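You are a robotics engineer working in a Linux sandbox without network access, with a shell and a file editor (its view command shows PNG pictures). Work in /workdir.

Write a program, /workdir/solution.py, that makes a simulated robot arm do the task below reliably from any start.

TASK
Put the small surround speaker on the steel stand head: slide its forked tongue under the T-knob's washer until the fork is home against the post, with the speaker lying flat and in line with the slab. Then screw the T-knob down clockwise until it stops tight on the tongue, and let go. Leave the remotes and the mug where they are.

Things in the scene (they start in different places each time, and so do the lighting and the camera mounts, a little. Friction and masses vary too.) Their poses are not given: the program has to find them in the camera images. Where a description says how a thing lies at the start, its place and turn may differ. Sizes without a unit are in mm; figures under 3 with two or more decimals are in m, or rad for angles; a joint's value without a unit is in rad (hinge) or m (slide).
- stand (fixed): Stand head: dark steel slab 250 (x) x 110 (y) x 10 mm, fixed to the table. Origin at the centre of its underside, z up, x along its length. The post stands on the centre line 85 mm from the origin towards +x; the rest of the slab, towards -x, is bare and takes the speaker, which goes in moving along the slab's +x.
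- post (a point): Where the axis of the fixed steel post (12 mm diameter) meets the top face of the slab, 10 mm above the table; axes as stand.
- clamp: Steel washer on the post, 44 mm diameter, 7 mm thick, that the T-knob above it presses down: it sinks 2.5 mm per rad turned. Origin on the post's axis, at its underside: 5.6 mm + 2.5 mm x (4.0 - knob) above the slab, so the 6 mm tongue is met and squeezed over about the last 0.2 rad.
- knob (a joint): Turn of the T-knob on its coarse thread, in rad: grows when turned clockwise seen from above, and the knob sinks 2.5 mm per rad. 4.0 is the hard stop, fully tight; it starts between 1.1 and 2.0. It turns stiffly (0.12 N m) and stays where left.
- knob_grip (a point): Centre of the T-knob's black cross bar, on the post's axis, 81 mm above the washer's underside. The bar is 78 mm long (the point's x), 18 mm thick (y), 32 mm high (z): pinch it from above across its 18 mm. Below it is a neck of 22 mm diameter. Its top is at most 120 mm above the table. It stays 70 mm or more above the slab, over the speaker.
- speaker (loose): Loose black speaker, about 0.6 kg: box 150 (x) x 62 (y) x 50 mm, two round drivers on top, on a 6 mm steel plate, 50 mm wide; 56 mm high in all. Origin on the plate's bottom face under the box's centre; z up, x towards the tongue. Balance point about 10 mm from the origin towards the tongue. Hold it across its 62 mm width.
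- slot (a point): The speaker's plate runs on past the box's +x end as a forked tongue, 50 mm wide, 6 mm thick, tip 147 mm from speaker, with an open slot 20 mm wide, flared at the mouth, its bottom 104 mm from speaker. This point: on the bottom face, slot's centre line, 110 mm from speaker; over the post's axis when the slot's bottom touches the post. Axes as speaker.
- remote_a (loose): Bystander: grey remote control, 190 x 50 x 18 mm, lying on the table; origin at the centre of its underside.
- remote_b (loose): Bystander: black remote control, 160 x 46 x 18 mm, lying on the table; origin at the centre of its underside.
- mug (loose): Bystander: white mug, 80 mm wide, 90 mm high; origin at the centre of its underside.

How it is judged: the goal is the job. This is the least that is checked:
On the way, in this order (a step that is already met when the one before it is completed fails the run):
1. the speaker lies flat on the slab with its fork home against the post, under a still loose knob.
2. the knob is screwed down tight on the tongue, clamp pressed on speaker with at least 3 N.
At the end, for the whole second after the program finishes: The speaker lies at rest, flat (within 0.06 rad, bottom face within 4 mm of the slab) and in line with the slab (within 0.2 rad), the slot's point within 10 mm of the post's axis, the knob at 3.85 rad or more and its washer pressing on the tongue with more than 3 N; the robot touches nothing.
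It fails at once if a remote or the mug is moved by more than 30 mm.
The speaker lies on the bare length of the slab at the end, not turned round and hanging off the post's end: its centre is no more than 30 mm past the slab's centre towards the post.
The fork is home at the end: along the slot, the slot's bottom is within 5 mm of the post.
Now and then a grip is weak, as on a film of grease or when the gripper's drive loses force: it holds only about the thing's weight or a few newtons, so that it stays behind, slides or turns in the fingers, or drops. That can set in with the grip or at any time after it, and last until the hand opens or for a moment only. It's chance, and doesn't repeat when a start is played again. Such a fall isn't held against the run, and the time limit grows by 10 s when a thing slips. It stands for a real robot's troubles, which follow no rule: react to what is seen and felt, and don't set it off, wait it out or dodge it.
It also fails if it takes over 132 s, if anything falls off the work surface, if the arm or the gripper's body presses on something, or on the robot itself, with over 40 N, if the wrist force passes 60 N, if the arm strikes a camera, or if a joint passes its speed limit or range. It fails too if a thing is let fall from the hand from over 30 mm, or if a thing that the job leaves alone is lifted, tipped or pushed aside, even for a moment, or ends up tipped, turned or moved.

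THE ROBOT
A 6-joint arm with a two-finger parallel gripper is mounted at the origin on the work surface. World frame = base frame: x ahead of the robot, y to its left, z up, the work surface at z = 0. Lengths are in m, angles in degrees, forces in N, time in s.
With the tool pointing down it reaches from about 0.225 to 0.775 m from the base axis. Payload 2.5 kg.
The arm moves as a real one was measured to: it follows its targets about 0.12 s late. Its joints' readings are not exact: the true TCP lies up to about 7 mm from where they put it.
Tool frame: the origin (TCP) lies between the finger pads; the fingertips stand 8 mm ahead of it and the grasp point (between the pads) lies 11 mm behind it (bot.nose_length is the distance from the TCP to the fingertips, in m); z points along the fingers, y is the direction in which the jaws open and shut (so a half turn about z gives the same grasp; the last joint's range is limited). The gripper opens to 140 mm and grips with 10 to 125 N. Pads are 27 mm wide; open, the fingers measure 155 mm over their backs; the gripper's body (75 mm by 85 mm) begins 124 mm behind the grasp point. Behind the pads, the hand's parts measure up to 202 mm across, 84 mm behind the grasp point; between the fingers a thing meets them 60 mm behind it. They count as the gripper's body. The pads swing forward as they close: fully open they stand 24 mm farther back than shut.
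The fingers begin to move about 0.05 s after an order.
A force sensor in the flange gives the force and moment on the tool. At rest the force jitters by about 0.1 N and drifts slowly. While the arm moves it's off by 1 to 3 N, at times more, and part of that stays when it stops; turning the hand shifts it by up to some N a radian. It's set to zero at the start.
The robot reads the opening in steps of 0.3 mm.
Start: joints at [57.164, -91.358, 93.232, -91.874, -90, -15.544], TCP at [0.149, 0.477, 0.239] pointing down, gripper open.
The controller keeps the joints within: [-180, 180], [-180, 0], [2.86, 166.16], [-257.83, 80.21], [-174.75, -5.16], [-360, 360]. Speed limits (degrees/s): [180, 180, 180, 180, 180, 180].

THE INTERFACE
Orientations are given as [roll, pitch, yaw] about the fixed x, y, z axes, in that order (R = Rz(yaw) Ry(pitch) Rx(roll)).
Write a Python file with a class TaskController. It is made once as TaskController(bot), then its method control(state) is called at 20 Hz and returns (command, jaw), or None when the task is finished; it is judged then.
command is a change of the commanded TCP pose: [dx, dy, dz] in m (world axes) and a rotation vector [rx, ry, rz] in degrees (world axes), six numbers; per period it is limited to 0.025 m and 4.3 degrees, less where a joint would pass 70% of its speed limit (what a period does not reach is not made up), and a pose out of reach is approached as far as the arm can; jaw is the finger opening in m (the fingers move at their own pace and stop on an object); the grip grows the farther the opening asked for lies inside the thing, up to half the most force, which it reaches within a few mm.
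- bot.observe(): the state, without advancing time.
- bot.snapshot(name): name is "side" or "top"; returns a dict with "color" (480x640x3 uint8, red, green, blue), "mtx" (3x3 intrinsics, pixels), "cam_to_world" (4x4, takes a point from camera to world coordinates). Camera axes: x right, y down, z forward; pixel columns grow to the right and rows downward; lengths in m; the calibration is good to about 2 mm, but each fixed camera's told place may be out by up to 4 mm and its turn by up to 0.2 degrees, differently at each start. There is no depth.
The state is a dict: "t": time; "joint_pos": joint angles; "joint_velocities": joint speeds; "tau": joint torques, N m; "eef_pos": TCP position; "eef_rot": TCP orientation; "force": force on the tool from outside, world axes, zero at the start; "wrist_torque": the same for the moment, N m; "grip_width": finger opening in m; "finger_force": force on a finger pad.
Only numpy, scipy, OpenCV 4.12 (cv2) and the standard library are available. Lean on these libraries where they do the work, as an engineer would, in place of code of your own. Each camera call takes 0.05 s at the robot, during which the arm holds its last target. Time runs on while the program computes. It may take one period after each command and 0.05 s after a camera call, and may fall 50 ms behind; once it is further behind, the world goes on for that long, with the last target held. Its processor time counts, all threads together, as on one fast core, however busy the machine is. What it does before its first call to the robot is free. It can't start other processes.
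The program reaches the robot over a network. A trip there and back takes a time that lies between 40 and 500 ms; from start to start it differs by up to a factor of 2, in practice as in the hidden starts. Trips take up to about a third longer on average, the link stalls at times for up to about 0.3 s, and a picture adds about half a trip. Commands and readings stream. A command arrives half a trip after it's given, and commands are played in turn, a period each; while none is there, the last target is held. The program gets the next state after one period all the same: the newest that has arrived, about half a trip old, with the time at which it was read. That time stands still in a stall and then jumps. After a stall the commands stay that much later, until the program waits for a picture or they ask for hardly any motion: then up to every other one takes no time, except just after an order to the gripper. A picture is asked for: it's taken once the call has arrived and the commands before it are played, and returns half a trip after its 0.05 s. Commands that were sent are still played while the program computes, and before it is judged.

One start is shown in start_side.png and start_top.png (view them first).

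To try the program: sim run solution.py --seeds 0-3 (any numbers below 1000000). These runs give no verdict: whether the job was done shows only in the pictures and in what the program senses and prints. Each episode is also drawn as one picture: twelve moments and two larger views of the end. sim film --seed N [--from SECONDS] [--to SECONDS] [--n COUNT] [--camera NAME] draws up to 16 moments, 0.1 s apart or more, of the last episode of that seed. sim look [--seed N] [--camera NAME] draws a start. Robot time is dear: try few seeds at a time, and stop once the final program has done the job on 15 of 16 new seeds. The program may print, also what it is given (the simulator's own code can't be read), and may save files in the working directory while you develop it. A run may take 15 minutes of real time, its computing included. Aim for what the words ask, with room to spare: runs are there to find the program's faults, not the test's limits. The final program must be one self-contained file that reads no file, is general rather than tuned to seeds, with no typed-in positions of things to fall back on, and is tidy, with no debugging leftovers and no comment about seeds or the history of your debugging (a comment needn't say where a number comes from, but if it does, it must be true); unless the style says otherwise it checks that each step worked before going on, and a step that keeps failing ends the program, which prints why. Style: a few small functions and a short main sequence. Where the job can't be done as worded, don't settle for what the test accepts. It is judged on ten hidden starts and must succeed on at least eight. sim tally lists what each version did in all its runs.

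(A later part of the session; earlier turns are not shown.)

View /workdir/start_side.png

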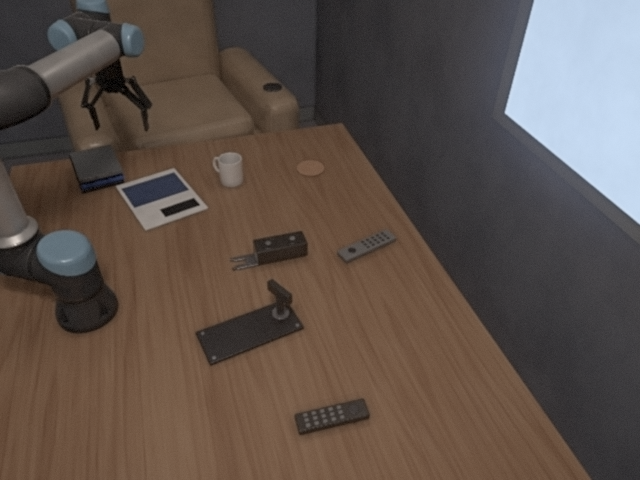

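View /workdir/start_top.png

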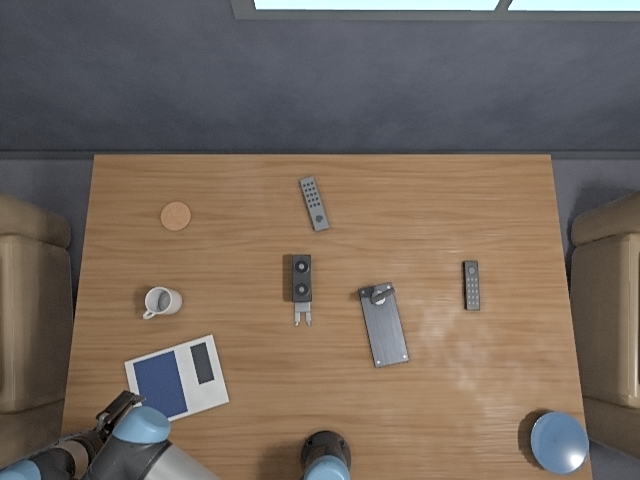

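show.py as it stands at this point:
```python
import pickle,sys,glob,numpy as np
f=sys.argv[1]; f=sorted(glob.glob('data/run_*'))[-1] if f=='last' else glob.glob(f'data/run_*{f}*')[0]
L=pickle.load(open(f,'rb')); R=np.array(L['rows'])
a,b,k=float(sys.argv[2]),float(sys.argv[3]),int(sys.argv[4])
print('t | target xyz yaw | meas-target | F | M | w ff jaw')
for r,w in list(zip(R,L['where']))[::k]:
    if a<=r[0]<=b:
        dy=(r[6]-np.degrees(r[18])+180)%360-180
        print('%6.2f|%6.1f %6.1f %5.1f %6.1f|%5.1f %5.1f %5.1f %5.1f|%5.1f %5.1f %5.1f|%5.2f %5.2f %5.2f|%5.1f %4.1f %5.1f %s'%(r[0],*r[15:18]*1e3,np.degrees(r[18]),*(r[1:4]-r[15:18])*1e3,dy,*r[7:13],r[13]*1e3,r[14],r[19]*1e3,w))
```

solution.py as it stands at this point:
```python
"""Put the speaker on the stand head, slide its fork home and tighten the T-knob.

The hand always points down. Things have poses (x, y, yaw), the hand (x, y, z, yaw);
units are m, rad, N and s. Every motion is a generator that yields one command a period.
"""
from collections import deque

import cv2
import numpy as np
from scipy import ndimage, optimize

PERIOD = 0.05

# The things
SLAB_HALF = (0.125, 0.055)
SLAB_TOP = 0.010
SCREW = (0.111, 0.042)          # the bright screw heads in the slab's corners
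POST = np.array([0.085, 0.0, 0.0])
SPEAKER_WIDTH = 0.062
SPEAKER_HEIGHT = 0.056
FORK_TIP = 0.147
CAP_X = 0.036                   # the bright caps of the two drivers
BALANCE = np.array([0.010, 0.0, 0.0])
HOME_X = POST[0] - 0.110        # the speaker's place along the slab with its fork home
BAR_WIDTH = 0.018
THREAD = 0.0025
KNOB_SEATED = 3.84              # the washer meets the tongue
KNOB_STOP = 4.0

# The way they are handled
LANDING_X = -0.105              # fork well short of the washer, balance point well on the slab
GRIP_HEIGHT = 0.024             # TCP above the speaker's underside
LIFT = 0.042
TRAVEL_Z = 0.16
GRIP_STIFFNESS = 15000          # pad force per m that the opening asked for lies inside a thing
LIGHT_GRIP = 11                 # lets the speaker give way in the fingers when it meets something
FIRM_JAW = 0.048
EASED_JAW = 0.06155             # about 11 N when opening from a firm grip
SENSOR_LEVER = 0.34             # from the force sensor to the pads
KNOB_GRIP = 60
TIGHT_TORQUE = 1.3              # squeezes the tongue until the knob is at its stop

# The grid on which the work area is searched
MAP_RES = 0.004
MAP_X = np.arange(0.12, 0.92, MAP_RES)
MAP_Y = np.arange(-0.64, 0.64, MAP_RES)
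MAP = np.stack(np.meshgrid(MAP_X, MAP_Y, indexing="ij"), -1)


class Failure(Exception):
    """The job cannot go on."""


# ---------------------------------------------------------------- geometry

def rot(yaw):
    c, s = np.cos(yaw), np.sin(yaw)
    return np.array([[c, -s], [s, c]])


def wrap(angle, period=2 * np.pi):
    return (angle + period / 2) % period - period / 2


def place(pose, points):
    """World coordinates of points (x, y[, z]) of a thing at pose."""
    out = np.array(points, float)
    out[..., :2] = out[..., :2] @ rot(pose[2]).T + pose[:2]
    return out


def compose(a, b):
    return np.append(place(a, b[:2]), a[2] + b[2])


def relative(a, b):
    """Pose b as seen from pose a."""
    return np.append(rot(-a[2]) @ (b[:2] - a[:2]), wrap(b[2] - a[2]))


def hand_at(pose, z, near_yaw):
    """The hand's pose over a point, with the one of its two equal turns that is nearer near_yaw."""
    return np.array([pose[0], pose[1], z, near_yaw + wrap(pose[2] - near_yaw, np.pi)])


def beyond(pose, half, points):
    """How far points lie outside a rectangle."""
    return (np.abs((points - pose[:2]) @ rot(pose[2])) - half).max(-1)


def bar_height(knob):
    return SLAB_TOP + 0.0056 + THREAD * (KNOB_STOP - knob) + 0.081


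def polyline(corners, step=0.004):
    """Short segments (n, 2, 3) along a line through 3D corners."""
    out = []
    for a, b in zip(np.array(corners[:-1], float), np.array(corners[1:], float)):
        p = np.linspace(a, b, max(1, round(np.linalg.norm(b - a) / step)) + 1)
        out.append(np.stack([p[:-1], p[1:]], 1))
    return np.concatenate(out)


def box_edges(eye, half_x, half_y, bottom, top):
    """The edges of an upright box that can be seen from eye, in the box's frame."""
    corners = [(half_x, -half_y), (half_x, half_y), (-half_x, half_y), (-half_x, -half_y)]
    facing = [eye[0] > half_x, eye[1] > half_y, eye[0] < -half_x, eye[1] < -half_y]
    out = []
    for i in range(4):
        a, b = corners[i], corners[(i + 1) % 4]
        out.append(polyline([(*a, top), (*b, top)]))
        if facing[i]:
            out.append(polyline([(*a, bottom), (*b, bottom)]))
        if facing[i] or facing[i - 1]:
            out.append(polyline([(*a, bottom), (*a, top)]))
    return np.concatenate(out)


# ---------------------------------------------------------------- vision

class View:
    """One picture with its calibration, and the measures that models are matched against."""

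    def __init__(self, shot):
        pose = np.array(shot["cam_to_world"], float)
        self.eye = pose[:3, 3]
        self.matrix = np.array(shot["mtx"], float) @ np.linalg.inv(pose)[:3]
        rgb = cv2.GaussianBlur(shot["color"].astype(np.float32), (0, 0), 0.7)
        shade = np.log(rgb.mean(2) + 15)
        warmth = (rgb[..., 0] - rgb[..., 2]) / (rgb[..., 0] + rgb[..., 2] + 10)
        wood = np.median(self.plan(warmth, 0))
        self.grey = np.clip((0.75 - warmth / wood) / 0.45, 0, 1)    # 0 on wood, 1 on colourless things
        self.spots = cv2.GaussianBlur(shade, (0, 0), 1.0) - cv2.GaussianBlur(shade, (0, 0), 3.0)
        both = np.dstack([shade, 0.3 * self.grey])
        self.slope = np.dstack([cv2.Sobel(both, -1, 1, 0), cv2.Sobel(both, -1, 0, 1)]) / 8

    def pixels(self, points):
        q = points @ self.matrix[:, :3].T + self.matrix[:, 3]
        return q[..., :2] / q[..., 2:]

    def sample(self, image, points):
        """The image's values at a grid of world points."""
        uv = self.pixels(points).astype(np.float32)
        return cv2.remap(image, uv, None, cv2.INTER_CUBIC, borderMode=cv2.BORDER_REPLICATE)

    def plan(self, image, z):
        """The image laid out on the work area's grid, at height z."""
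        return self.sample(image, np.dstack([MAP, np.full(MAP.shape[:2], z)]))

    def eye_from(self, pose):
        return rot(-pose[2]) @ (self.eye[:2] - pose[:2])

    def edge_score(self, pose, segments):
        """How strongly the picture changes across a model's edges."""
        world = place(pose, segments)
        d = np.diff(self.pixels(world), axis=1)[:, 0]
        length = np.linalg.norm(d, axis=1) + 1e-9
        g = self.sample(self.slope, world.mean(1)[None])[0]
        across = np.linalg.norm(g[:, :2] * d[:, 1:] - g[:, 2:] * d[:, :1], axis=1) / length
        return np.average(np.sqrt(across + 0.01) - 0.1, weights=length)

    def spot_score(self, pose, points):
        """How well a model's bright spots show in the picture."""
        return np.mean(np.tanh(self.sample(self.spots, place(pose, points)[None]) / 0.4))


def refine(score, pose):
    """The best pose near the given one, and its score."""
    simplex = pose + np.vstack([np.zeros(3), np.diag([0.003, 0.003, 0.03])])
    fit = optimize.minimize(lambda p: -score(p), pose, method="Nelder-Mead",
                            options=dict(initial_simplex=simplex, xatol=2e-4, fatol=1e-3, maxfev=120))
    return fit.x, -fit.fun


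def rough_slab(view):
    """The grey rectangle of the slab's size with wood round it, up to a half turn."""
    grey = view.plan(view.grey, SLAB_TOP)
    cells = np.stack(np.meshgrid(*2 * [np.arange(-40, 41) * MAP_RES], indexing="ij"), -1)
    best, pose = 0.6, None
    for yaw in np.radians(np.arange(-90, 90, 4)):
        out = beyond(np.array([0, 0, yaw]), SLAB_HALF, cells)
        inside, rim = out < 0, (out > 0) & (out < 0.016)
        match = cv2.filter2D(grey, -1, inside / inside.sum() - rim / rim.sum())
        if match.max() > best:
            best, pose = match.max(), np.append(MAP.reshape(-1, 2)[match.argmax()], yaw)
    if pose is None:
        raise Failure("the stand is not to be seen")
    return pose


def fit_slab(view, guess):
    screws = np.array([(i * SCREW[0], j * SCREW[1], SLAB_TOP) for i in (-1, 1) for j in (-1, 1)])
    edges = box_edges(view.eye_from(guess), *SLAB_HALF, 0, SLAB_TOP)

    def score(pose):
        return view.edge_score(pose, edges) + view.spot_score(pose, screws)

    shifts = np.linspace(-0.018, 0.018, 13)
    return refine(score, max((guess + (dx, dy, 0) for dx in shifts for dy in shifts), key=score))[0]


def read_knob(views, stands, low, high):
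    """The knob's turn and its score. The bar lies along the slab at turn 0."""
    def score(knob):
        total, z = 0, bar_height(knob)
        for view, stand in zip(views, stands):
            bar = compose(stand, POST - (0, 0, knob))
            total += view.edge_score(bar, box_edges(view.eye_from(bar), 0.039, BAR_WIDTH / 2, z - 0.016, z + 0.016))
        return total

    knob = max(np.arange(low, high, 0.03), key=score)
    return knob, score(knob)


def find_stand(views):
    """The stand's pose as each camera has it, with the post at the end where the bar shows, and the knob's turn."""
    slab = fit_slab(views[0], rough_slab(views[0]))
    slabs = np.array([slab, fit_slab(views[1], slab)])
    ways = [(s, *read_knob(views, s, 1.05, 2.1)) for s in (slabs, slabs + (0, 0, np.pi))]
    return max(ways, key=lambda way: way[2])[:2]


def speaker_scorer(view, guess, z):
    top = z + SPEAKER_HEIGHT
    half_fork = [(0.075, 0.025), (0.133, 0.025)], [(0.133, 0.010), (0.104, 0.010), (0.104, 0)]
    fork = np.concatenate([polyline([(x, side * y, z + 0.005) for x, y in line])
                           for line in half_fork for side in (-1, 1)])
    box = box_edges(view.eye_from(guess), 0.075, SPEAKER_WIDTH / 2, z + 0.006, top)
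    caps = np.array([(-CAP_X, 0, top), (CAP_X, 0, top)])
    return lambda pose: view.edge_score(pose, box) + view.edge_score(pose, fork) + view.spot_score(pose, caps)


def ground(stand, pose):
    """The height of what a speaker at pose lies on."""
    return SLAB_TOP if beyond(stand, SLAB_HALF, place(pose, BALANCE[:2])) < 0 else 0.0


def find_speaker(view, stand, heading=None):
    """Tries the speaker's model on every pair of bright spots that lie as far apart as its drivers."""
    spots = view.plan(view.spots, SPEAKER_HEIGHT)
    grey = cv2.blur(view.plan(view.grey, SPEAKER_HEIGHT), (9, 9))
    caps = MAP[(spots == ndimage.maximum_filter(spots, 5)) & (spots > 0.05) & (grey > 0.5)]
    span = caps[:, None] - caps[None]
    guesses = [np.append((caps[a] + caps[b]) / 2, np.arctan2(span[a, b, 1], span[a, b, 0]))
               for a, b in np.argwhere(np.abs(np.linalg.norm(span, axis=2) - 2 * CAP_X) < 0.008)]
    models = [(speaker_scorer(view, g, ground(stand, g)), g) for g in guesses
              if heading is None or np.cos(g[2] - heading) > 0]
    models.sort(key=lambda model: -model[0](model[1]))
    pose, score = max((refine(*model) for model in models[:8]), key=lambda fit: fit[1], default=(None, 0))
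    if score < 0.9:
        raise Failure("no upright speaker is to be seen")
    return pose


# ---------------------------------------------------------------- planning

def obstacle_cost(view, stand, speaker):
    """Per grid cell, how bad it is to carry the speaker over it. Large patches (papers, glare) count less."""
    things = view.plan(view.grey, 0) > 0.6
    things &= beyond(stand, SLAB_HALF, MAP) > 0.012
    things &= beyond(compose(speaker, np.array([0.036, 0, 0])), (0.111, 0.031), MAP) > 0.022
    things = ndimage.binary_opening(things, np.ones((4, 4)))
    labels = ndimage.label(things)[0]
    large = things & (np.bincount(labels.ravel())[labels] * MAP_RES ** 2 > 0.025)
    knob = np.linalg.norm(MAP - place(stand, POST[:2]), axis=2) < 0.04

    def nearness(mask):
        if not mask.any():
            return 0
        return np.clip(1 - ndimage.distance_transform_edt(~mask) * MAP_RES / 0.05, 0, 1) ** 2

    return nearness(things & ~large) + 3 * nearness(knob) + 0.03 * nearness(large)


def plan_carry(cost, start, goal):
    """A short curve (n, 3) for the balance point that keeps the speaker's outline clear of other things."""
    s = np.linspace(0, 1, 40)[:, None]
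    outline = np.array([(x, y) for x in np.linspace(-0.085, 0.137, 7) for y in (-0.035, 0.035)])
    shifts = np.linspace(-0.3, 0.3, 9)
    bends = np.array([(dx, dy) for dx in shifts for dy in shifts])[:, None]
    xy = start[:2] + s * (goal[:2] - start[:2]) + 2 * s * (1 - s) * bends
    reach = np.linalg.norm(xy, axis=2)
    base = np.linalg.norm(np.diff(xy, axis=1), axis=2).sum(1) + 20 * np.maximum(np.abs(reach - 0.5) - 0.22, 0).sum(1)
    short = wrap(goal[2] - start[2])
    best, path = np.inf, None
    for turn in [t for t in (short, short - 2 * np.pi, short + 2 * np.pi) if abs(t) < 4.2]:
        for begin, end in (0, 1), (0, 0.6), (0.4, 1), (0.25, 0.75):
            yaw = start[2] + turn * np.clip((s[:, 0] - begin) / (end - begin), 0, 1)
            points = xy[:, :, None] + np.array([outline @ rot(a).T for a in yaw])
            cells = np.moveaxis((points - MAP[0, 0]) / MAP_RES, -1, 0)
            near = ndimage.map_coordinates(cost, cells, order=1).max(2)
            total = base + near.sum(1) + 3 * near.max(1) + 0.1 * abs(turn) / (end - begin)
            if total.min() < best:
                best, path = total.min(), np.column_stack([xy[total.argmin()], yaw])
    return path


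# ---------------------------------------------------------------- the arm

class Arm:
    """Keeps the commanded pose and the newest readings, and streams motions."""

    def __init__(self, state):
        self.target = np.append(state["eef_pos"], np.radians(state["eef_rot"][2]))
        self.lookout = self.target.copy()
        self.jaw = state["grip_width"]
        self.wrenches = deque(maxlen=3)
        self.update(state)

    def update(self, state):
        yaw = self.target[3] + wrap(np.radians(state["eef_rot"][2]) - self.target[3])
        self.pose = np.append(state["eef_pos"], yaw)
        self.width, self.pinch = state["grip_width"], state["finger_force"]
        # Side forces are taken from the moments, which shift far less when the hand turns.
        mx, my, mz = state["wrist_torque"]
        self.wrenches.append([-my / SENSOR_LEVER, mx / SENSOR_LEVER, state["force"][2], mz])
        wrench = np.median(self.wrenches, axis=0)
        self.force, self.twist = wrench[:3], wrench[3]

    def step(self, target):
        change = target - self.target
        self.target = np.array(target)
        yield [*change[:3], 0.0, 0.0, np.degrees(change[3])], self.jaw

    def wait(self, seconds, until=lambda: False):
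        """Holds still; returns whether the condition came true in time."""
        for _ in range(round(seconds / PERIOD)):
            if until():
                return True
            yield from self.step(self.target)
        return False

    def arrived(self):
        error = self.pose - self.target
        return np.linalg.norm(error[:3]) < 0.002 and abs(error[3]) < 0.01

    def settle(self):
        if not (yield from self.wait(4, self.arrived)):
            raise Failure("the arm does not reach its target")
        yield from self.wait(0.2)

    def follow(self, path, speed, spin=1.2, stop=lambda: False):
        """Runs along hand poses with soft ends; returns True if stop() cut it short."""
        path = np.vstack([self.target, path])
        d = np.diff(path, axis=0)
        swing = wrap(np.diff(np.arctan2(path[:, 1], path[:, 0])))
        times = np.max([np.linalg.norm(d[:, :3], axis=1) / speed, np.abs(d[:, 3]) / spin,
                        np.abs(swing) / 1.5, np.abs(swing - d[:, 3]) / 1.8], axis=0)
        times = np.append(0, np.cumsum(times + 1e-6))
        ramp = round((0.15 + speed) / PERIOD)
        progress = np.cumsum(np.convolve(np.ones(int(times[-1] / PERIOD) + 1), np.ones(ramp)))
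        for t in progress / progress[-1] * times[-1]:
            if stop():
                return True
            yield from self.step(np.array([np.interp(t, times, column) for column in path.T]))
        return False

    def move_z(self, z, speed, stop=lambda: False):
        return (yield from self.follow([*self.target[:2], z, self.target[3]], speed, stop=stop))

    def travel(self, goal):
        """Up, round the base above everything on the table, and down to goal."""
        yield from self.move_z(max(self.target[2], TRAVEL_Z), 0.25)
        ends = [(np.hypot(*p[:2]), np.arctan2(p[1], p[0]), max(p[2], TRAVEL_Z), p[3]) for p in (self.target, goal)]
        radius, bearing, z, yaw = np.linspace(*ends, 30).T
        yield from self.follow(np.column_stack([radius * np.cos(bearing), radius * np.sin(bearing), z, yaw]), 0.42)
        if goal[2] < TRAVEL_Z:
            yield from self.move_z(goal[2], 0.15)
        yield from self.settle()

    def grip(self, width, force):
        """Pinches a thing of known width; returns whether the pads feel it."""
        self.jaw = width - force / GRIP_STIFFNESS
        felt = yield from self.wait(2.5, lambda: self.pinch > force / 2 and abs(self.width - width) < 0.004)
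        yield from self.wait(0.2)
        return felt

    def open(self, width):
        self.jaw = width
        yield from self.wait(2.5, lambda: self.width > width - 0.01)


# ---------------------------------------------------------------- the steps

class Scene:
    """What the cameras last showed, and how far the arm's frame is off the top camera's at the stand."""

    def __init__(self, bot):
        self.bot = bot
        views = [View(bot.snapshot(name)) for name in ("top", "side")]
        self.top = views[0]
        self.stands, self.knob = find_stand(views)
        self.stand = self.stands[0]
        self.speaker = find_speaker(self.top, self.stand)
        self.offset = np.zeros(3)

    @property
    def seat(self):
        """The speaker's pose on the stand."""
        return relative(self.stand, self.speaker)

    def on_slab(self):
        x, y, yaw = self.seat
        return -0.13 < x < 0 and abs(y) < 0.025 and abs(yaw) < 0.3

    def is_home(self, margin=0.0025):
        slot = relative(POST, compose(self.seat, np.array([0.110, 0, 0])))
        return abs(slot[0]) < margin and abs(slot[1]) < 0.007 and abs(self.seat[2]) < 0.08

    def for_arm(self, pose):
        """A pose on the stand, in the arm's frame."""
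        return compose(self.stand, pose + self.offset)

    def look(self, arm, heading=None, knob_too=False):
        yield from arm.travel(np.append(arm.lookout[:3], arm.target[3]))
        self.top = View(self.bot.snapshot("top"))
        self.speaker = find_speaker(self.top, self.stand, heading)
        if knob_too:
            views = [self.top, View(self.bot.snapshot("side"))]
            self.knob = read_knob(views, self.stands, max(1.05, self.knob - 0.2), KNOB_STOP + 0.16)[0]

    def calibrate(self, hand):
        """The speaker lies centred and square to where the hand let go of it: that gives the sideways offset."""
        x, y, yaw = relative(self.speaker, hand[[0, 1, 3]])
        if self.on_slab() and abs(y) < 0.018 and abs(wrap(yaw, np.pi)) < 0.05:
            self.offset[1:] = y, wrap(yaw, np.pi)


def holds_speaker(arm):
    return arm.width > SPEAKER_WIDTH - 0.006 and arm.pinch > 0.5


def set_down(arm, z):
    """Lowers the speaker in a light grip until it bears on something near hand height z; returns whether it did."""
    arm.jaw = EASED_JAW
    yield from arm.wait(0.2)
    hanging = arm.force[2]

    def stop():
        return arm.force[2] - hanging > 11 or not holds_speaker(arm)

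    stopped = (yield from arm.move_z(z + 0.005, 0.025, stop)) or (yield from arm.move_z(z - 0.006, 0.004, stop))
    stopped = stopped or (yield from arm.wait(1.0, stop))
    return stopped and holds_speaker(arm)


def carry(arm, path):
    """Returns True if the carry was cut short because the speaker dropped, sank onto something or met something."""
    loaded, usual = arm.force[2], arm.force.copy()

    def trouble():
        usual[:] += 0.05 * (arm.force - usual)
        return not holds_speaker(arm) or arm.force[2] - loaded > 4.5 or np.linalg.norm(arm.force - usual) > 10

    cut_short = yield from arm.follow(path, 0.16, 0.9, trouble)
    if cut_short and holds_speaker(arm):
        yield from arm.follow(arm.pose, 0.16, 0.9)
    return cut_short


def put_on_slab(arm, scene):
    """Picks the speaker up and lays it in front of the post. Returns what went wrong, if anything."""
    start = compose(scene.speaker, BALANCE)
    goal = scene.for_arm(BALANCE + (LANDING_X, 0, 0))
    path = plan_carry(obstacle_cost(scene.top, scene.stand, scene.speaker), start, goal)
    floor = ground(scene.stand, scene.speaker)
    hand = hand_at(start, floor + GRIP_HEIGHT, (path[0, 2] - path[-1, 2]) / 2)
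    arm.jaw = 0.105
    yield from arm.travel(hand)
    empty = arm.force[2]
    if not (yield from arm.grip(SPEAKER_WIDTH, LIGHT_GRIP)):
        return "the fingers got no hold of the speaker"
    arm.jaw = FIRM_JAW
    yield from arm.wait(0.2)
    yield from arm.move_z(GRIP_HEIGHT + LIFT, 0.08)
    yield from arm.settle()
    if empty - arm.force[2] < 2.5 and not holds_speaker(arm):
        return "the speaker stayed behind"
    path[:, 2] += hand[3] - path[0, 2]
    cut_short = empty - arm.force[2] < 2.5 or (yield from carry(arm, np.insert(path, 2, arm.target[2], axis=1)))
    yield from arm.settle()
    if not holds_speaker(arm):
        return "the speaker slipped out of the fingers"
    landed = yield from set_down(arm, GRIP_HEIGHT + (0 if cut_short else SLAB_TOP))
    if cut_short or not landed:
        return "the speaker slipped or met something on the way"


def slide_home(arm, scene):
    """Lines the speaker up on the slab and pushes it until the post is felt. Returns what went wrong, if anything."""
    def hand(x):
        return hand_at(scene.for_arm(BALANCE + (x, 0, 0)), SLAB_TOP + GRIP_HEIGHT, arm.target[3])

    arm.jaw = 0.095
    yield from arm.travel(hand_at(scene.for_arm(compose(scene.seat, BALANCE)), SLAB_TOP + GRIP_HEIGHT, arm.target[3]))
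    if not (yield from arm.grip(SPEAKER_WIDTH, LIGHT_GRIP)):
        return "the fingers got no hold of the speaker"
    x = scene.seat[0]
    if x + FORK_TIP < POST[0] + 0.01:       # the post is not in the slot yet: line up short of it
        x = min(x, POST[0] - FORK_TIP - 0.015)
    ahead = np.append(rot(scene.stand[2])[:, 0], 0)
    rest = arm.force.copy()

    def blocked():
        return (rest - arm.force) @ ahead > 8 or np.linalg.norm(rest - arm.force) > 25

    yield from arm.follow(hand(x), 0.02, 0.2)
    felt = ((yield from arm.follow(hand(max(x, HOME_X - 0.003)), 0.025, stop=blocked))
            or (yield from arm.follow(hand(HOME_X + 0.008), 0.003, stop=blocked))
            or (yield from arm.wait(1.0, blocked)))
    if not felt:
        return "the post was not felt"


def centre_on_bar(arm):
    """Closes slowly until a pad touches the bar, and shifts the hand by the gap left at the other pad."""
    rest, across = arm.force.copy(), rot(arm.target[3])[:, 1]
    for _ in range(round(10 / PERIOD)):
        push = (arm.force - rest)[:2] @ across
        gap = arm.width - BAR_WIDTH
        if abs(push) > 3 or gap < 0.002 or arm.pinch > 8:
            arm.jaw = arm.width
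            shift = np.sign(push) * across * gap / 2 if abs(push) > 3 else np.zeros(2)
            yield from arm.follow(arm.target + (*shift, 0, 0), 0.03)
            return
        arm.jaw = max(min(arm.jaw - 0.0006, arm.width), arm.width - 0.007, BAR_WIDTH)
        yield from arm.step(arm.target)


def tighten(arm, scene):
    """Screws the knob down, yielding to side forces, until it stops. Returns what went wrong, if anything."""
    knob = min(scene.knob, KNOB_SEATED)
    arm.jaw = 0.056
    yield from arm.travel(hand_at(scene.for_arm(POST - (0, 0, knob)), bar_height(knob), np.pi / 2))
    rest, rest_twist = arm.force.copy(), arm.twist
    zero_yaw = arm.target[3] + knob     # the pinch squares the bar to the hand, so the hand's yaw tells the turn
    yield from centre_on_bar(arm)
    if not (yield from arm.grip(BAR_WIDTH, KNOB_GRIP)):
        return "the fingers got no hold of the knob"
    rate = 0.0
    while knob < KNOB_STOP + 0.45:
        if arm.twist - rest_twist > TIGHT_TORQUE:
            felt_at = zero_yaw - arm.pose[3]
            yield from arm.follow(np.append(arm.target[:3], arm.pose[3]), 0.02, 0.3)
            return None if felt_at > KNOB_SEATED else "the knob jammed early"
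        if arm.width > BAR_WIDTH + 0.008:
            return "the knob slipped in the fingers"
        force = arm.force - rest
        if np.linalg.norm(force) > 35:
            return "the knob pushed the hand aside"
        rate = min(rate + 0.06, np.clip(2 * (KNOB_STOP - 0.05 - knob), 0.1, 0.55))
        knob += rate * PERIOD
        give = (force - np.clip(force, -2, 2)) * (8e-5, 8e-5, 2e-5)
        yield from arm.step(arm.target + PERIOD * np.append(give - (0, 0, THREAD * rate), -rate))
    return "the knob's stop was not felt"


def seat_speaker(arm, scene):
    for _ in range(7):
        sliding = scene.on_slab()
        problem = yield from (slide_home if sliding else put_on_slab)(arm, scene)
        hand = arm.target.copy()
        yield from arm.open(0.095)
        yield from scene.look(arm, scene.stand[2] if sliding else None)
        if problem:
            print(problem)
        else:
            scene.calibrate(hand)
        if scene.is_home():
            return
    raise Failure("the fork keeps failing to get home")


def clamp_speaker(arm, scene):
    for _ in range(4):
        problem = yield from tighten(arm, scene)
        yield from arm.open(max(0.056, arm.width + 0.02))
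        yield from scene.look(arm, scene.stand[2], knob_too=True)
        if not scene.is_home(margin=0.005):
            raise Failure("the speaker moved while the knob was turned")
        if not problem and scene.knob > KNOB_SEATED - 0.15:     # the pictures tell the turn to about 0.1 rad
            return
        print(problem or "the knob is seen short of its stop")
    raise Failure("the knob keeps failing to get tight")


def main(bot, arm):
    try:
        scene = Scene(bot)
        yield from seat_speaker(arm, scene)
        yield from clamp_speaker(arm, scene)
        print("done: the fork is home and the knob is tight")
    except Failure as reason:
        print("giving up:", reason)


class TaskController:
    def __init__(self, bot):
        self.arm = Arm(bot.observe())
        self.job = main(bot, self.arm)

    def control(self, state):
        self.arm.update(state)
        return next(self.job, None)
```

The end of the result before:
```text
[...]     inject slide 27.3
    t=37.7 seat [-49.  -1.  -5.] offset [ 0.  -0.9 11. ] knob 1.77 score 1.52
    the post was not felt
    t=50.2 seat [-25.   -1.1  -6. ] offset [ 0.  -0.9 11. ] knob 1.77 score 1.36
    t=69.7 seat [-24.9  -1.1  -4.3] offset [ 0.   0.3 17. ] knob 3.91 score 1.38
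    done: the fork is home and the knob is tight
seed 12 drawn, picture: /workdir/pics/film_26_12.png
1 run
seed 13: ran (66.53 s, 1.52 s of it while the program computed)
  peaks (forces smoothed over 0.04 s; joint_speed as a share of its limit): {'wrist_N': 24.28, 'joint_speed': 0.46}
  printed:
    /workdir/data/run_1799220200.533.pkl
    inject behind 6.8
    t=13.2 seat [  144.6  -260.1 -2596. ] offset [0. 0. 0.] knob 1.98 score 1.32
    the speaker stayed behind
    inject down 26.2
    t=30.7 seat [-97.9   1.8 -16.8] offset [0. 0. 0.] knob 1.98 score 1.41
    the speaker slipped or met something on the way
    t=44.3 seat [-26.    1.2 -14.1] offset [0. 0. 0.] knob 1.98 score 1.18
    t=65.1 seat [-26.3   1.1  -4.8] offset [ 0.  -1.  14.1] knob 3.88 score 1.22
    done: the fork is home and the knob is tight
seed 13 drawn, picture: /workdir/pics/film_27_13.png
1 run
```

```bash
cd /workdir; python3 show.py 0035.401 18.5 23 3 | cut -c1-150; echo; python3 show.py 0108.160 10.8 15.5 3 | cut -c1-150;  python3 show.py 0035.401 9.6 12 2 | cut -c1-150; sim tally
```

View /workdir/pics/film_24_10.png

```text
t | target xyz yaw | meas-target | F | M | w ff jaw
 18.57| 319.2  -20.2  49.1  -36.8|  0.1  -0.1  62.4  -0.0|  2.3   1.4  -0.5|-0.01  0.06 -0.02|105.1  0.0 105.0 seat_speaker/put_on_slab/travel/move_z/
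 18.73| 319.2  -20.2  31.2  -36.8|  0.2  -0.1  58.8  -0.0|  3.5   2.1  -0.7|-0.00  0.06 -0.01|105.1  0.0 105.0 seat_speaker/put_on_slab/travel/move_z/
 18.88| 319.2  -20.2  24.0  -36.8|  0.2  -0.1  44.5   0.0|  3.9   2.6   0.3|-0.03  0.08 -0.04|105.1  0.0 105.0 seat_speaker/put_on_slab/travel/move_z/
 19.04| 319.2  -20.2  24.0  -36.8|  0.1  -0.1  21.0  -0.0|  3.1   2.0  -0.6|-0.02  0.08 -0.03|105.1  0.0 105.0 seat_speaker/put_on_slab/travel/settle/
 19.19| 319.2  -20.2  24.0  -36.8| -0.1   0.1   5.8  -0.0|  2.7   1.5  -0.9|-0.03  0.07 -0.04|105.1  0.0 105.0 seat_speaker/put_on_slab/travel/settle/
 19.35| 319.2  -20.2  24.0  -36.8| -0.1   0.1   0.5  -0.0|  2.9   1.9   0.4|-0.02  0.09 -0.04|105.1  0.0 105.0 seat_speaker/put_on_slab/travel/settle/
 19.49| 319.2  -20.2  24.0  -36.8| -0.0   0.0   0.1  -0.0|  3.2   1.5   0.5|-0.02  0.09 -0.02|105.1  0.0  61.3 seat_speaker/put_on_slab/grip/wait/step
 19.64| 319.2  -20.2  24.0  -36.8| -0.0   0.0  -0.0  -0.0|  3.1   1.3   0.2|-0.01  0.08 -0.03|105.1  0.0  61.3 seat_speaker/put_on_slab/grip/wait/step
 19.73| 319.2  -20.2  24.0  -36.8|  0.0   0.0   0.0  -0.0|  3.5   1.4   0.3|-0.02  0.08 -0.02|105.1  0.0  61.3 seat_speaker/put_on_slab/grip/wait/step
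 19.90| 319.2  -20.2  24.0  -36.8|  0.0   0.0   0.0   0.0|  3.1   1.5  -0.1|-0.02  0.07 -0.03| 78.5  0.0  61.3 seat_speaker/put_on_slab/grip/wait/step
 20.08| 319.2  -20.2  24.0  -36.8|  0.2  -0.0   0.2   0.0|  3.1   2.1   4.2| 0.23  0.20  0.02| 61.7 12.0  61.3 seat_speaker/put_on_slab/grip/wait/step
 20.23| 319.2  -20.2  24.0  -36.8|  0.2  -0.0   0.2   0.0|  3.4   2.0   4.1| 0.23  0.20  0.02| 61.7 12.0  48.0 seat_speaker/put_on_slab/wait/step
 20.40| 319.2  -20.2  24.8  -36.8|  0.2  -0.0  -0.6   0.0|  3.1   2.2   4.2| 0.23  0.20  0.02| 61.7 12.0  48.0 seat_speaker/put_on_slab/move_z/follow/
 20.52| 319.2  -20.2  31.6  -36.8|  0.2  -0.0  -7.4   0.0|  3.3   2.0   4.5| 0.24  0.20  0.02| 61.7 12.0  48.0 seat_speaker/put_on_slab/move_z/follow/
 20.63| 319.2  -20.2  43.1  -36.8|  0.5  -0.2 -18.6   0.0|  1.1   3.1  12.8| 0.52  0.82 -0.01| 60.2 61.5  48.0 seat_speaker/put_on_slab/move_z/follow/
 20.84| 319.2  -20.2  54.5  -36.8| -0.3   0.1 -29.0  -0.0|  3.5   0.9  -5.2|-0.01  0.01 -0.02| 60.2 60.6  48.0 seat_speaker/put_on_slab/move_z/follow/
 20.99| 319.2  -20.2  63.7  -36.8| -0.3   0.2 -30.8  -0.0|  3.6   1.3  -3.5| 0.02  0.05 -0.02| 60.2 50.0  48.0 seat_speaker/put_on_slab/move_z/follow/
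 21.12| 319.2  -20.2  66.0  -36.8| -0.2   0.1 -23.9  -0.0|  3.1   1.8  -3.1|-0.03  0.07 -0.04| 60.2 40.0  48.0 seat_speaker/put_on_slab/settle/wait/st
 21.29| 319.2  -20.2  66.0  -36.8| -0.1   0.1 -10.6  -0.0|  4.0   1.1  -3.6| 0.00  0.04  0.00| 58.4 50.3  48.0 seat_speaker/put_on_slab/settle/wait/st
 21.43| 319.2  -20.2  66.0  -36.8|  0.2  -0.1  -2.9   0.0|  3.3   1.6  -0.4|-0.00  0.04 -0.02| 47.9  0.0  48.0 seat_speaker/put_on_slab/settle/wait/st
 21.57| 319.2  -20.2  66.0  -36.8|  0.1  -0.0  -0.3  -0.0|  3.6   1.3  -0.4|-0.01  0.06 -0.02| 47.9  0.0  48.0 seat_speaker/put_on_slab/settle/wait/st
 21.74| 319.2  -20.2  66.0  -36.8|  0.0   0.0   0.0  -0.0|  3.6   1.1  -0.6|-0.01  0.06 -0.02| 47.9  0.0  95.0 seat_speaker/open/wait/step
 21.90| 319.2  -20.2  66.0  -36.8| -0.0   0.0   0.0  -0.0|  3.7   1.0  -0.1|-0.01  0.06 -0.02| 47.9  0.0  95.0 seat_speaker/open/wait/step
 22.02| 319.2  -20.2  66.0  -36.8|  0.0   0.0   0.0   0.0|  3.4   1.2  -0.5|-0.01  0.07 -0.02| 54.1  0.0  95.0 seat_speaker/open/wait/step
 22.20| 319.2  -20.2  70.4  -36.8| -0.0  -0.0  -4.4  -0.0|  3.2   1.0  -0.4|-0.01  0.06 -0.02| 94.6  0.0  95.0 seat_speaker/_l2/look/travel/move_z/fol
 22.29| 319.2  -20.2  88.0  -36.8|  0.0   0.0 -22.0  -0.0|  3.4   0.9  -0.0|-0.01  0.06 -0.02| 95.1  0.0  95.0 seat_speaker/_l2/look/travel/move_z/fol
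 22.50| 319.2  -20.2 118.9  -36.8| -0.1   0.0 -52.3  -0.0|  3.5   1.1  -1.0|-0.01  0.07 -0.01| 95.1  0.0  95.0 seat_speaker/_l2/look/travel/move_z/fol
 22.62| 319.2  -20.2 145.3  -36.8| -0.2   0.1 -72.7  -0.0|  2.9   1.6  -0.5|-0.01  0.06 -0.03| 95.1  0.0  95.0 seat_speaker/_l2/look/travel/move_z/fol
 22.76| 319.2  -20.2 158.5  -36.8| -0.1   0.0 -69.7  -0.0|  4.3   1.5  -0.9|-0.01  0.06 -0.02| 95.1  0.0  95.0 seat_speaker/_l2/look/travel/move_z/fol
 22.93| 321.6  -15.2 160.9  -36.8| -2.1  -5.2 -39.6  -0.0|  3.6   1.2  -1.0|-0.02  0.03 -0.03| 95.1  0.0  95.0 seat_speaker/_l2/look/travel/follow/ste

t | target xyz yaw | meas-target | F | M | w ff jaw
 10.97| 347.1 -150.6  66.0  -17.0|-46.8  61.0  -0.3  -1.5| -1.4   2.9  -6.5|-0.01  0.06  0.03| 60.2 63.5  48.0 seat_speaker/put_on_slab/carry/follow/s
 11.12| 366.0 -165.2  66.0  -16.6|-54.5  54.6  -0.2  -1.4| -2.8   2.7  -6.6|-0.02  0.05  0.03| 60.2 63.5  48.0 seat_speaker/put_on_slab/carry/follow/s
 11.28| 384.9 -177.5  66.0  -16.2|-59.0  48.1  -0.2  -1.3| -1.4   1.8  -6.2|-0.02  0.04  0.03| 60.2 63.5  48.0 seat_speaker/put_on_slab/carry/follow/s
 11.36| 395.2 -183.5  66.0  -16.0|-60.3  44.4  -0.2  -1.2| -2.7   2.9  -5.4|-0.03  0.03  0.03| 60.2 63.5  48.0 seat_speaker/put_on_slab/carry/follow/s
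 11.56| 396.3 -184.2  66.0  -16.0|-37.1  24.1   0.1  -0.7| -3.0   2.6   0.1|-0.01 -0.00  0.03| 62.2  0.0  48.0 seat_speaker/put_on_slab/settle/wait/st
 11.73| 396.3 -184.2  66.0  -16.0|-15.3   9.1  -0.0  -0.3| -1.1   2.2   0.1| 0.03 -0.01  0.03| 62.2  0.1  48.0 seat_speaker/put_on_slab/settle/wait/st
 11.86| 396.3 -184.2  66.0  -16.0| -4.8   2.8  -0.1  -0.1| -2.7   4.0  -1.2| 0.46  0.07 -0.13| 61.5  7.8  48.0 seat_speaker/put_on_slab/settle/wait/st
 11.97| 396.3 -184.2  66.0  -16.0| -0.7   0.1   0.3  -0.0| -4.0   3.6  10.0| 0.31  0.89  0.01| 57.4 62.0  48.0 seat_speaker/put_on_slab/settle/wait/st
 12.18| 396.3 -184.2  66.0  -16.0|  0.1  -0.3   0.4  -0.0| -4.1   4.2   9.8| 0.34  0.98  0.01| 57.4 62.0  61.5 seat_speaker/put_on_slab/set_down/wait/
 12.33| 396.3 -184.2  66.0  -16.0|  0.1  -0.3   0.4   0.0| -4.1   3.7   9.8| 0.34  0.98  0.01| 57.4 62.0  61.5 seat_speaker/put_on_slab/set_down/wait/
 12.48| 396.3 -184.2  63.5  -16.0|  0.1  -0.3   2.9  -0.0| -4.3   4.5   9.9| 0.35  0.98  0.01| 57.4 62.0  61.5 seat_speaker/put_on_slab/set_down/move_
 12.62| 396.3 -184.2  59.9  -16.0|  0.1  -0.1   6.2   0.0| -1.2   2.1   0.5|-0.17 -0.16  0.03| 61.7  6.8  61.5 seat_speaker/put_on_slab/set_down/move_
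 12.72| 396.3 -184.2  56.2  -16.0|  0.1  -0.1   9.8   0.0| -0.9   2.3   0.2|-0.16 -0.16  0.03| 61.7  6.8  61.5 seat_speaker/put_on_slab/set_down/move_
 12.93| 396.3 -184.2  52.5  -16.0|  0.6  -0.4  12.3   0.0| -2.3   4.2  11.1| 0.36 -0.01 -0.03| 61.7  7.2  61.5 seat_speaker/put_on_slab/set_down/move_
 13.07| 396.3 -184.2  48.8  -16.0|  0.6  -0.5  12.6  -0.0| -2.3   3.9  11.8| 0.25 -0.02 -0.03| 61.7  7.1  61.5 seat_speaker/put_on_slab/set_down/move_
 13.23| 396.3 -184.2  45.1  -16.0|  0.7  -0.5  12.5   0.0| -2.7   4.0  14.1| 0.43 -0.02 -0.04| 61.7  8.0  61.5 seat_speaker/put_on_slab/set_down/move_
 13.34| 396.3 -184.2  41.5  -16.0|  0.8  -0.6  13.7   0.0| -2.4   4.3  15.7| 0.54 -0.04 -0.06| 61.7  8.6  61.5 seat_speaker/put_on_slab/set_down/move_
 13.52| 396.3 -184.2  39.0  -16.0|  0.9  -0.7  12.0   0.0| -2.1   4.0  18.3| 0.69 -0.10 -0.06| 61.7  9.5  61.5 seat_speaker/put_on_slab/set_down/move_
 13.67| 396.3 -184.2  38.6  -16.0|  1.0  -0.7   8.7   0.0| -2.1   4.4  19.4| 0.83 -0.14 -0.07| 61.7 10.2  61.5 seat_speaker/put_on_slab/set_down/move_
 13.82| 396.3 -184.2  38.0  -16.0|  1.1  -0.7   5.6   0.0| -2.7   5.6  21.2| 0.98 -0.18 -0.07| 61.7 11.1  61.5 seat_speaker/put_on_slab/set_down/move_
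 13.97| 396.3 -184.2  38.0  -16.0|  1.2  -0.8   2.8   0.0| -1.0   5.2  22.5| 1.03 -0.23 -0.08| 61.7 11.8  95.0 seat_speaker/open/wait/step
 14.10| 396.3 -184.2  38.0  -16.0|  1.3  -0.7   2.1   0.0| -2.0   5.3  23.2| 1.11 -0.18 -0.08| 61.7 12.0  95.0 seat_speaker/open/wait/step
 14.28| 396.3 -184.2  38.0  -16.0|  0.1  -0.1   0.3   0.0| -2.0   3.4   0.6| 0.03  0.01  0.04| 77.8  0.0  95.0 seat_speaker/open/wait/step
 14.43| 396.3 -184.2  47.2  -16.0|  0.0  -0.1  -9.1   0.0| -2.4   2.6   0.8| 0.01 -0.02  0.03| 95.1  0.0  95.0 seat_speaker/_l2/look/travel/move_z/fol
 14.56| 396.3 -184.2  70.0  -16.0|  0.0  -0.1 -32.0  -0.0| -2.1   2.7   1.2| 0.01 -0.02  0.03| 95.1  0.0  95.0 seat_speaker/_l2/look/travel/move_z/fol
 14.72| 396.3 -184.2 105.1  -16.0| -0.1   0.0 -66.4  -0.0| -2.0   3.0   0.4| 0.01 -0.02  0.03| 95.1  0.0  95.0 seat_speaker/_l2/look/travel/move_z/fol
 14.88| 396.3 -184.2 137.1  -16.0| -0.1   0.1 -89.1  -0.0| -2.4   3.8  -0.3| 0.00 -0.01  0.03| 95.1  0.0  95.0 seat_speaker/_l2/look/travel/move_z/fol
 15.03| 396.3 -184.2 155.4  -16.0| -0.1  -0.0 -84.8  -0.0| -1.7   2.7  -1.1| 0.01  0.00  0.03| 95.1  0.0  95.0 seat_speaker/_l2/look/travel/move_z/fol
 15.10| 397.2 -182.5 160.2  -16.0| -0.8  -1.8 -73.4  -0.0| -1.8   3.1   0.5| 0.01 -0.01  0.02| 95.1  0.0  95.0 seat_speaker/_l2/look/travel/follow/ste
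 15.33| 405.1 -167.7 162.0  -16.0| -8.4 -16.8 -25.1   0.0| -1.7   3.0  -0.2| 0.01 -0.00  0.03| 95.1  0.0  95.0 seat_speaker/_l2/look/travel/follow/ste
 15.47| 419.5 -137.4 165.5  -16.0|-22.9 -47.0 -15.8   0.0| -2.6   2.3  -0.7| 0.01 -0.00  0.03| 95.1  0.0  95.0 seat_speaker/_l2/look/travel/follow/ste
t | target xyz yaw | meas-target | F | M | w ff jaw
  9.67| 325.5   -7.2  66.0  -36.1| 32.6  58.9  -0.2   0.0|  3.5   2.3  -4.7|-0.03  0.10 -0.03| 60.2 63.4  48.0 seat_speaker/put_on_slab/carry/follow/s
  9.75| 318.6  -21.5  66.0  -36.1| 32.8  61.8  -0.2   0.0|  3.7   1.4  -5.2|-0.02  0.08 -0.04| 60.2 63.4  48.0 seat_speaker/put_on_slab/carry/follow/s
  9.87| 312.1  -35.9  66.0  -36.1| 30.0  60.3  -0.2   0.0|  2.7   1.7  -5.5|-0.03  0.05 -0.03| 60.2 63.4  48.0 seat_speaker/put_on_slab/carry/follow/s
  9.96| 306.1  -50.5  66.0  -36.1| 29.1  62.3  -0.2   0.0|  3.2   1.5  -5.0|-0.03  0.10 -0.02| 60.2 63.4  48.0 seat_speaker/put_on_slab/carry/follow/s
 10.03| 300.6  -65.3  66.0  -35.8| 29.7  67.8  -0.2  -0.4|  2.8   2.4  -7.1|-0.02  0.05 -0.05| 60.2 63.4  48.0 seat_speaker/put_on_slab/carry/follow/s
 10.17| 298.1  -72.8  66.0  -35.3| 22.5  55.1  -0.0  -0.8|  3.1   1.1   0.6|-0.02  0.05 -0.03| 62.2  0.0  48.0 seat_speaker/put_on_slab/settle/wait/st
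 10.26| 298.1  -72.8  66.0  -35.3| 16.6  41.9   0.1  -0.8|  3.1   0.9   0.5|-0.01  0.08 -0.04| 62.2  0.0  48.0 seat_speaker/put_on_slab/settle/wait/st
 10.30| 298.1  -72.8  66.0  -35.3| 14.0  35.9   0.1  -0.8|  3.3   1.9   0.9|-0.01  0.07 -0.05| 62.2  0.0  48.0 seat_speaker/put_on_slab/settle/wait/st
 10.47| 298.1  -72.8  66.0  -35.3|  4.3  11.4   0.1  -0.5|  3.5  -0.5  -0.4|-0.12  0.11 -0.04| 62.2  0.0  48.0 seat_speaker/put_on_slab/settle/wait/st
 10.57| 298.1  -72.8  66.0  -35.3|  1.0   2.4   0.1  -0.2|  3.3   0.5  -1.1|-0.15  0.10 -0.04| 62.2  0.0  48.0 seat_speaker/put_on_slab/settle/wait/st
 10.67| 298.1  -72.8  66.0  -35.3|  0.2   0.4   0.0  -0.1|  2.9   1.4  -0.1|-0.04  0.09 -0.03| 48.5  0.0  48.0 seat_speaker/put_on_slab/settle/wait/st
 10.76| 298.1  -72.8  66.0  -35.3|  0.1   0.1   0.0  -0.0|  3.4   1.6   0.4|-0.02  0.08 -0.03| 47.9  0.0  48.0 seat_speaker/put_on_slab/settle/wait/st
 10.87| 298.1  -72.8  66.0  -35.3|  0.0  -0.0   0.0  -0.0|  3.5   1.5   0.7|-0.02  0.09 -0.03| 47.9  0.0  95.0 seat_speaker/open/wait/step
 10.95| 298.1  -72.8  66.0  -35.3|  0.0  -0.0   0.0  -0.0|  3.8   2.0   0.3|-0.02  0.09 -0.03| 47.9  0.0  95.0 seat_speaker/open/wait/step
 11.06| 298.1  -72.8  66.0  -35.3| -0.0   0.0   0.0  -0.0|  3.5   1.7   0.3|-0.02  0.09 -0.03| 47.9  0.0  95.0 seat_speaker/open/wait/step
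 11.12| 298.1  -72.8  66.0  -35.3|  0.0  -0.0   0.0  -0.0|  3.7   1.6   0.6|-0.01  0.09 -0.03| 47.9  0.0  95.0 seat_speaker/open/wait/step
 11.12| 298.1  -72.8  66.0  -35.3|  0.0  -0.0   0.0  -0.0|  3.7   1.6   0.6|-0.01  0.09 -0.03| 47.9  0.0  95.0 seat_speaker/open/wait/step
 11.37| 298.1  -72.8  67.5  -35.3|  0.0   0.0  -1.4  -0.0|  3.5   1.8   0.5|-0.02  0.09 -0.03| 94.9  0.0  95.0 seat_speaker/_l2/look/travel/move_z/fol
 11.45| 298.1  -72.8  74.8  -35.3|  0.0   0.0  -8.8  -0.0|  3.8   1.6   0.0|-0.02  0.09 -0.02| 95.1  0.0  95.0 seat_speaker/_l2/look/travel/move_z/fol
 11.57| 298.1  -72.8  88.0  -35.3|  0.0  -0.0 -22.0  -0.0|  4.1   1.4   0.4|-0.01  0.09 -0.03| 95.1  0.0  95.0 seat_speaker/_l2/look/travel/move_z/fol
 11.67| 298.1  -72.8 107.1  -35.3|  0.0   0.0 -41.1   0.0|  3.9   1.9   0.4|-0.02  0.09 -0.03| 95.1  0.0  95.0 seat_speaker/_l2/look/travel/move_z/fol
 11.74| 298.1  -72.8 129.2  -35.3|  0.0  -0.0 -63.1  -0.0|  3.8   1.8   0.1|-0.02  0.08 -0.03| 95.1  0.0  95.0 seat_speaker/_l2/look/travel/move_z/fol
 11.80| 298.1  -72.8 145.3  -35.3| -0.1   0.1 -78.9  -0.0|  3.6   1.8  -0.5|-0.02  0.07 -0.03| 95.1  0.0  95.0 seat_speaker/_l2/look/travel/move_z/fol
 11.97| 298.1  -72.8 155.6  -35.3| -0.1   0.1 -79.8  -0.0|  4.5   1.6  -1.3|-0.02  0.06 -0.04| 95.1  0.0  95.0 seat_speaker/_l2/look/travel/move_z/fol
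version 1, capture.py: 12 runs, on seeds 0-11; peak wrist force 0 N, highest fall 0 mm, largest shift of a thing to be left alone 0 mm
version 2, exp.py: 1 runs, on seeds 2; peak wrist force 22 N, highest fall 0 mm, largest shift of a thing to be left alone 0 mm
version 3, dbg.py: 2 runs, on seeds 0-1; peak wrist force 49 N, highest fall 0 mm, largest shift of a thing to be left alone 0 mm
version 4, exp.py: 1 runs, on seeds 3; peak wrist force 26 N, highest fall 0 mm, largest shift of a thing to be left alone 0 mm
version 5, exp.py: 1 runs, on seeds 0; peak wrist force 38 N, highest fall 0 mm, largest shift of a thing to be left alone 0 mm
version 6, dbg.py: 6 runs, on seeds 4-9; peak wrist force 28 N, highest fall 0 mm, largest shift of a thing to be left alone 0 mm
version 7, inj_a.py: 1 runs, on seeds 10; peak wrist force 25 N, highest fall 24 mm, largest shift of a thing to be left alone 0 mm
version 8, inj_b.py: 1 runs, on seeds 11; peak wrist force 25 N, highest fall 16 mm, largest shift of a thing to be left alone 0 mm
version 9, inj_c.py: 1 runs, on seeds 12; peak wrist force 27 N, highest fall 0 mm, largest shift of a thing to be left alone 0 mm
version 10, inj_d.py: 1 runs, on seeds 13; peak wrist force 24 N, highest fall 7 mm, largest shift of a thing to be left alone 0 mm
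The program as it stands hasn't run.
```

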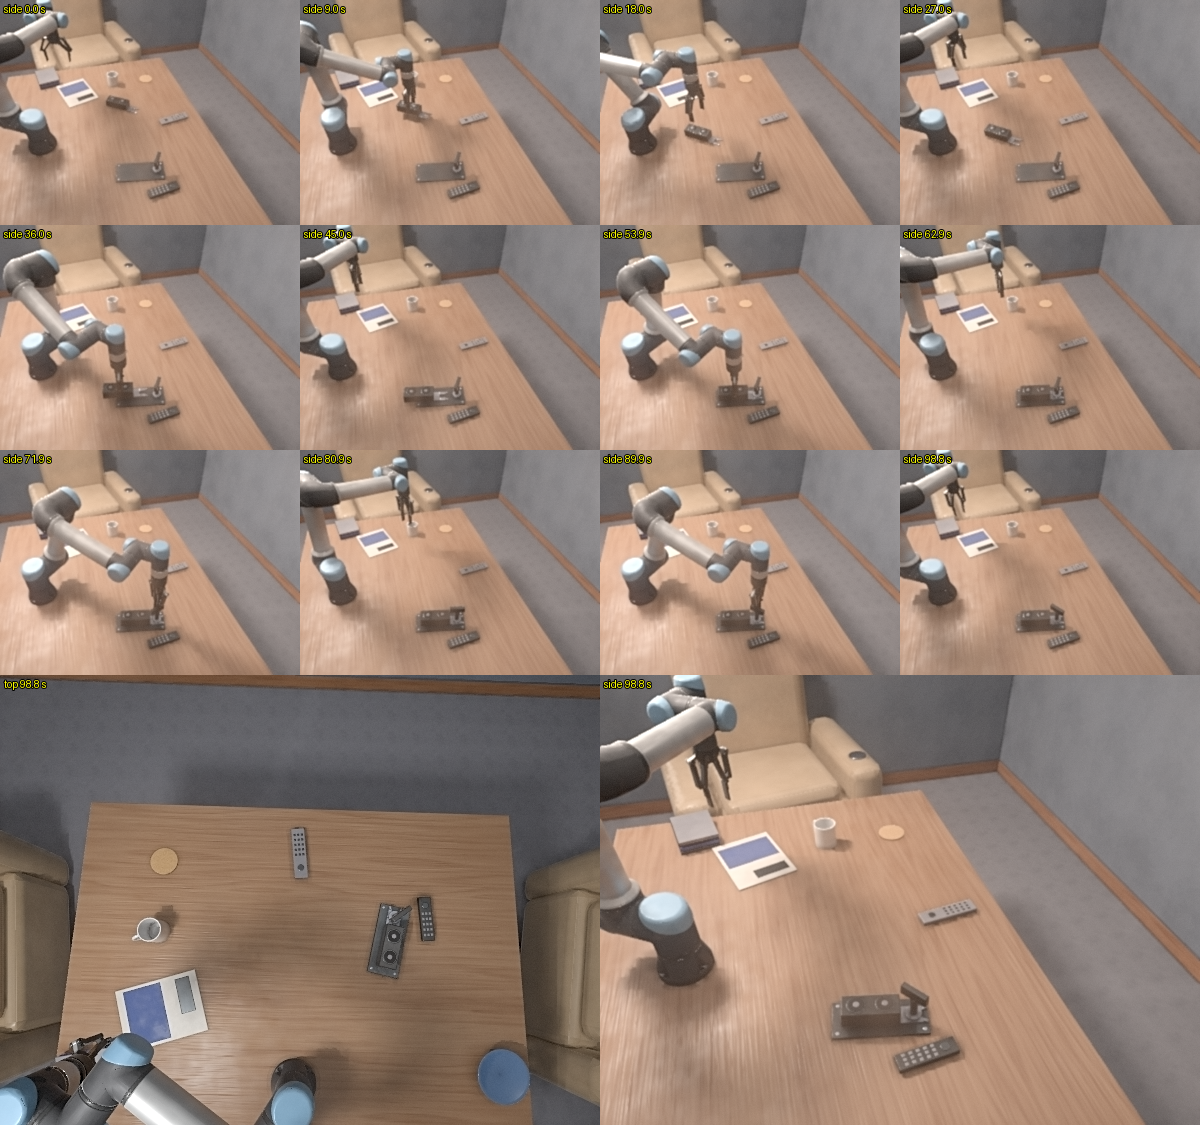

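```bash
cd /workdir; python3 - <<'E'
s=open('solution.py').read()
def rep(a,b):
    global s
    assert s.count(a)==1,a
    s=s.replace(a,b)
rep("z - 0.006, 0.004","z - 0.012, 0.004")
rep("return -0.13 < x < 0","return -0.125 < x < 0")
rep("score < 0.9:","score < 0.85:")
rep("""    if empty - arm.force[2] < 2.5 and not holds_speaker(arm):
        return "the speaker stayed behind"
    path[:, 2] += hand[3] - path[0, 2]
    cut_short = empty - arm.force[2] < 2.5 or (yield from carry(arm, np.insert(path, 2, arm.target[2], axis=1)))
    yield from arm.settle()
    if not holds_speaker(arm):
        return "the speaker slipped out of the fingers"
    landed = yield from set_down(arm, GRIP_HEIGHT + (0 if cut_short else SLAB_TOP))
    if cut_short or not landed:
        return "the speaker slipped or met something on the way"
""","""    lifted = holds_speaker(arm) and empty - arm.force[2] > 2.5
    path[:, 2] += hand[3] - path[0, 2]
    carried = lifted and (yield from carry(arm, np.insert(path, 2, arm.target[2], axis=1)))
    if not holds_speaker(arm):
        return "the speaker slipped out of the fingers"
    landed = yield from set_down(arm, GRIP_HEIGHT + (SLAB_TOP if carried else 0))
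    if not (carried and landed):
        return "the speaker slipped or met something on the way"
""")
rep('''"""Returns True if the carry was cut short because the speaker dropped, sank onto something or met something."""''','''"""Stops early if the speaker drops, sinks onto something or meets something; returns whether it got there."""''')
rep("""        yield from arm.follow(arm.pose, 0.16, 0.9)
    return cut_short
""","""        yield from arm.follow(arm.pose, 0.16, 0.9)      # back to where the trouble was felt
    yield from arm.settle()
    return not cut_short
""")
rep("KNOB_SEATED = 3.84              # the washer meets the tongue","KNOB_SEATED = 3.84              # the washer meets the tongue; let go, the knob springs back to just past this")
open('solution.py','w').write(s)
E
cat > inj2.py <<'E'

_fa=Scene.for_arm; _n=[0]
def _f2(self,pose):
    _n[0]+=1
    return _fa(self,pose+(SHIFT if _n[0]==1 else 0))
Scene.for_arm=_f2
E
(cat solution.py logtail.py; echo "SHIFT=np.array([0.0,-0.066,0.0])"; cat inj2.py) > inj_e.py; (cat solution.py logtail.py; echo "SHIFT=np.array([-0.05,0.02,0.3])"; cat inj2.py) > inj_f.py; sim run inj_e.py --seeds 14; sim run inj_f.py --seeds 15
```

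```text
seed 14: ran (92.43 s, 2.0 s of it while the program computed)
  peaks (forces smoothed over 0.04 s; joint_speed as a share of its limit): {'wrist_N': 29.29, 'joint_speed': 0.55}
  printed:
    /workdir/data/run_1799220290.436.pkl
    t=20.6 seat [-102.7  -80.   -17.2] offset [0. 0. 0.] knob 1.68 score 1.31
    t=31.5 seat [-102.9  -84.5  -37. ] offset [0. 0. 0.] knob 1.68 score 1.30
    the fingers got no hold of the speaker
    t=42.4 seat [-102.3  -88.3  -53.5] offset [0. 0. 0.] knob 1.68 score 1.30
    the fingers got no hold of the speaker
    t=58.3 seat [-103.8    3.1   42.4] offset [0. 0. 0.] knob 1.68 score 1.59
    t=72.1 seat [-26.1  -2.6 -12.5] offset [  0.   -3.5 -42.4] knob 1.68 score 1.29
    t=91.0 seat [-26.   -2.5  -8.8] offset [  0.   -0.8 -29.8] knob 3.94 score 1.30
    done: the fork is home and the knob is tight
seed 14 drawn, picture: /workdir/pics/film_28_14.png
1 run
seed 15: ran (74.74 s, 1.27 s of it while the program computed)
  peaks (forces smoothed over 0.04 s; joint_speed as a share of its limit): {'wrist_N': 25.11, 'joint_speed': 0.4}
  printed:
    /workdir/data/run_1799220363.277.pkl
    t=17.5 seat [-157.3   14.5  283.6] offset [0. 0. 0.] knob 1.98 score 1.31
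    t=37.4 seat [-104.1   -1.9    1.4] offset [0. 0. 0.] knob 1.98 score 1.28
    t=53.0 seat [-25.8  -0.2  -7.5] offset [ 0.   1.9 -1.4] knob 1.98 score 1.13
    t=73.3 seat [-25.6   0.1  -1.3] offset [0.  2.2 6. ] knob 3.85 score 1.09
    done: the fork is home and the knob is tight
seed 15 drawn, picture: /workdir/pics/film_29_15.png
1 run
```

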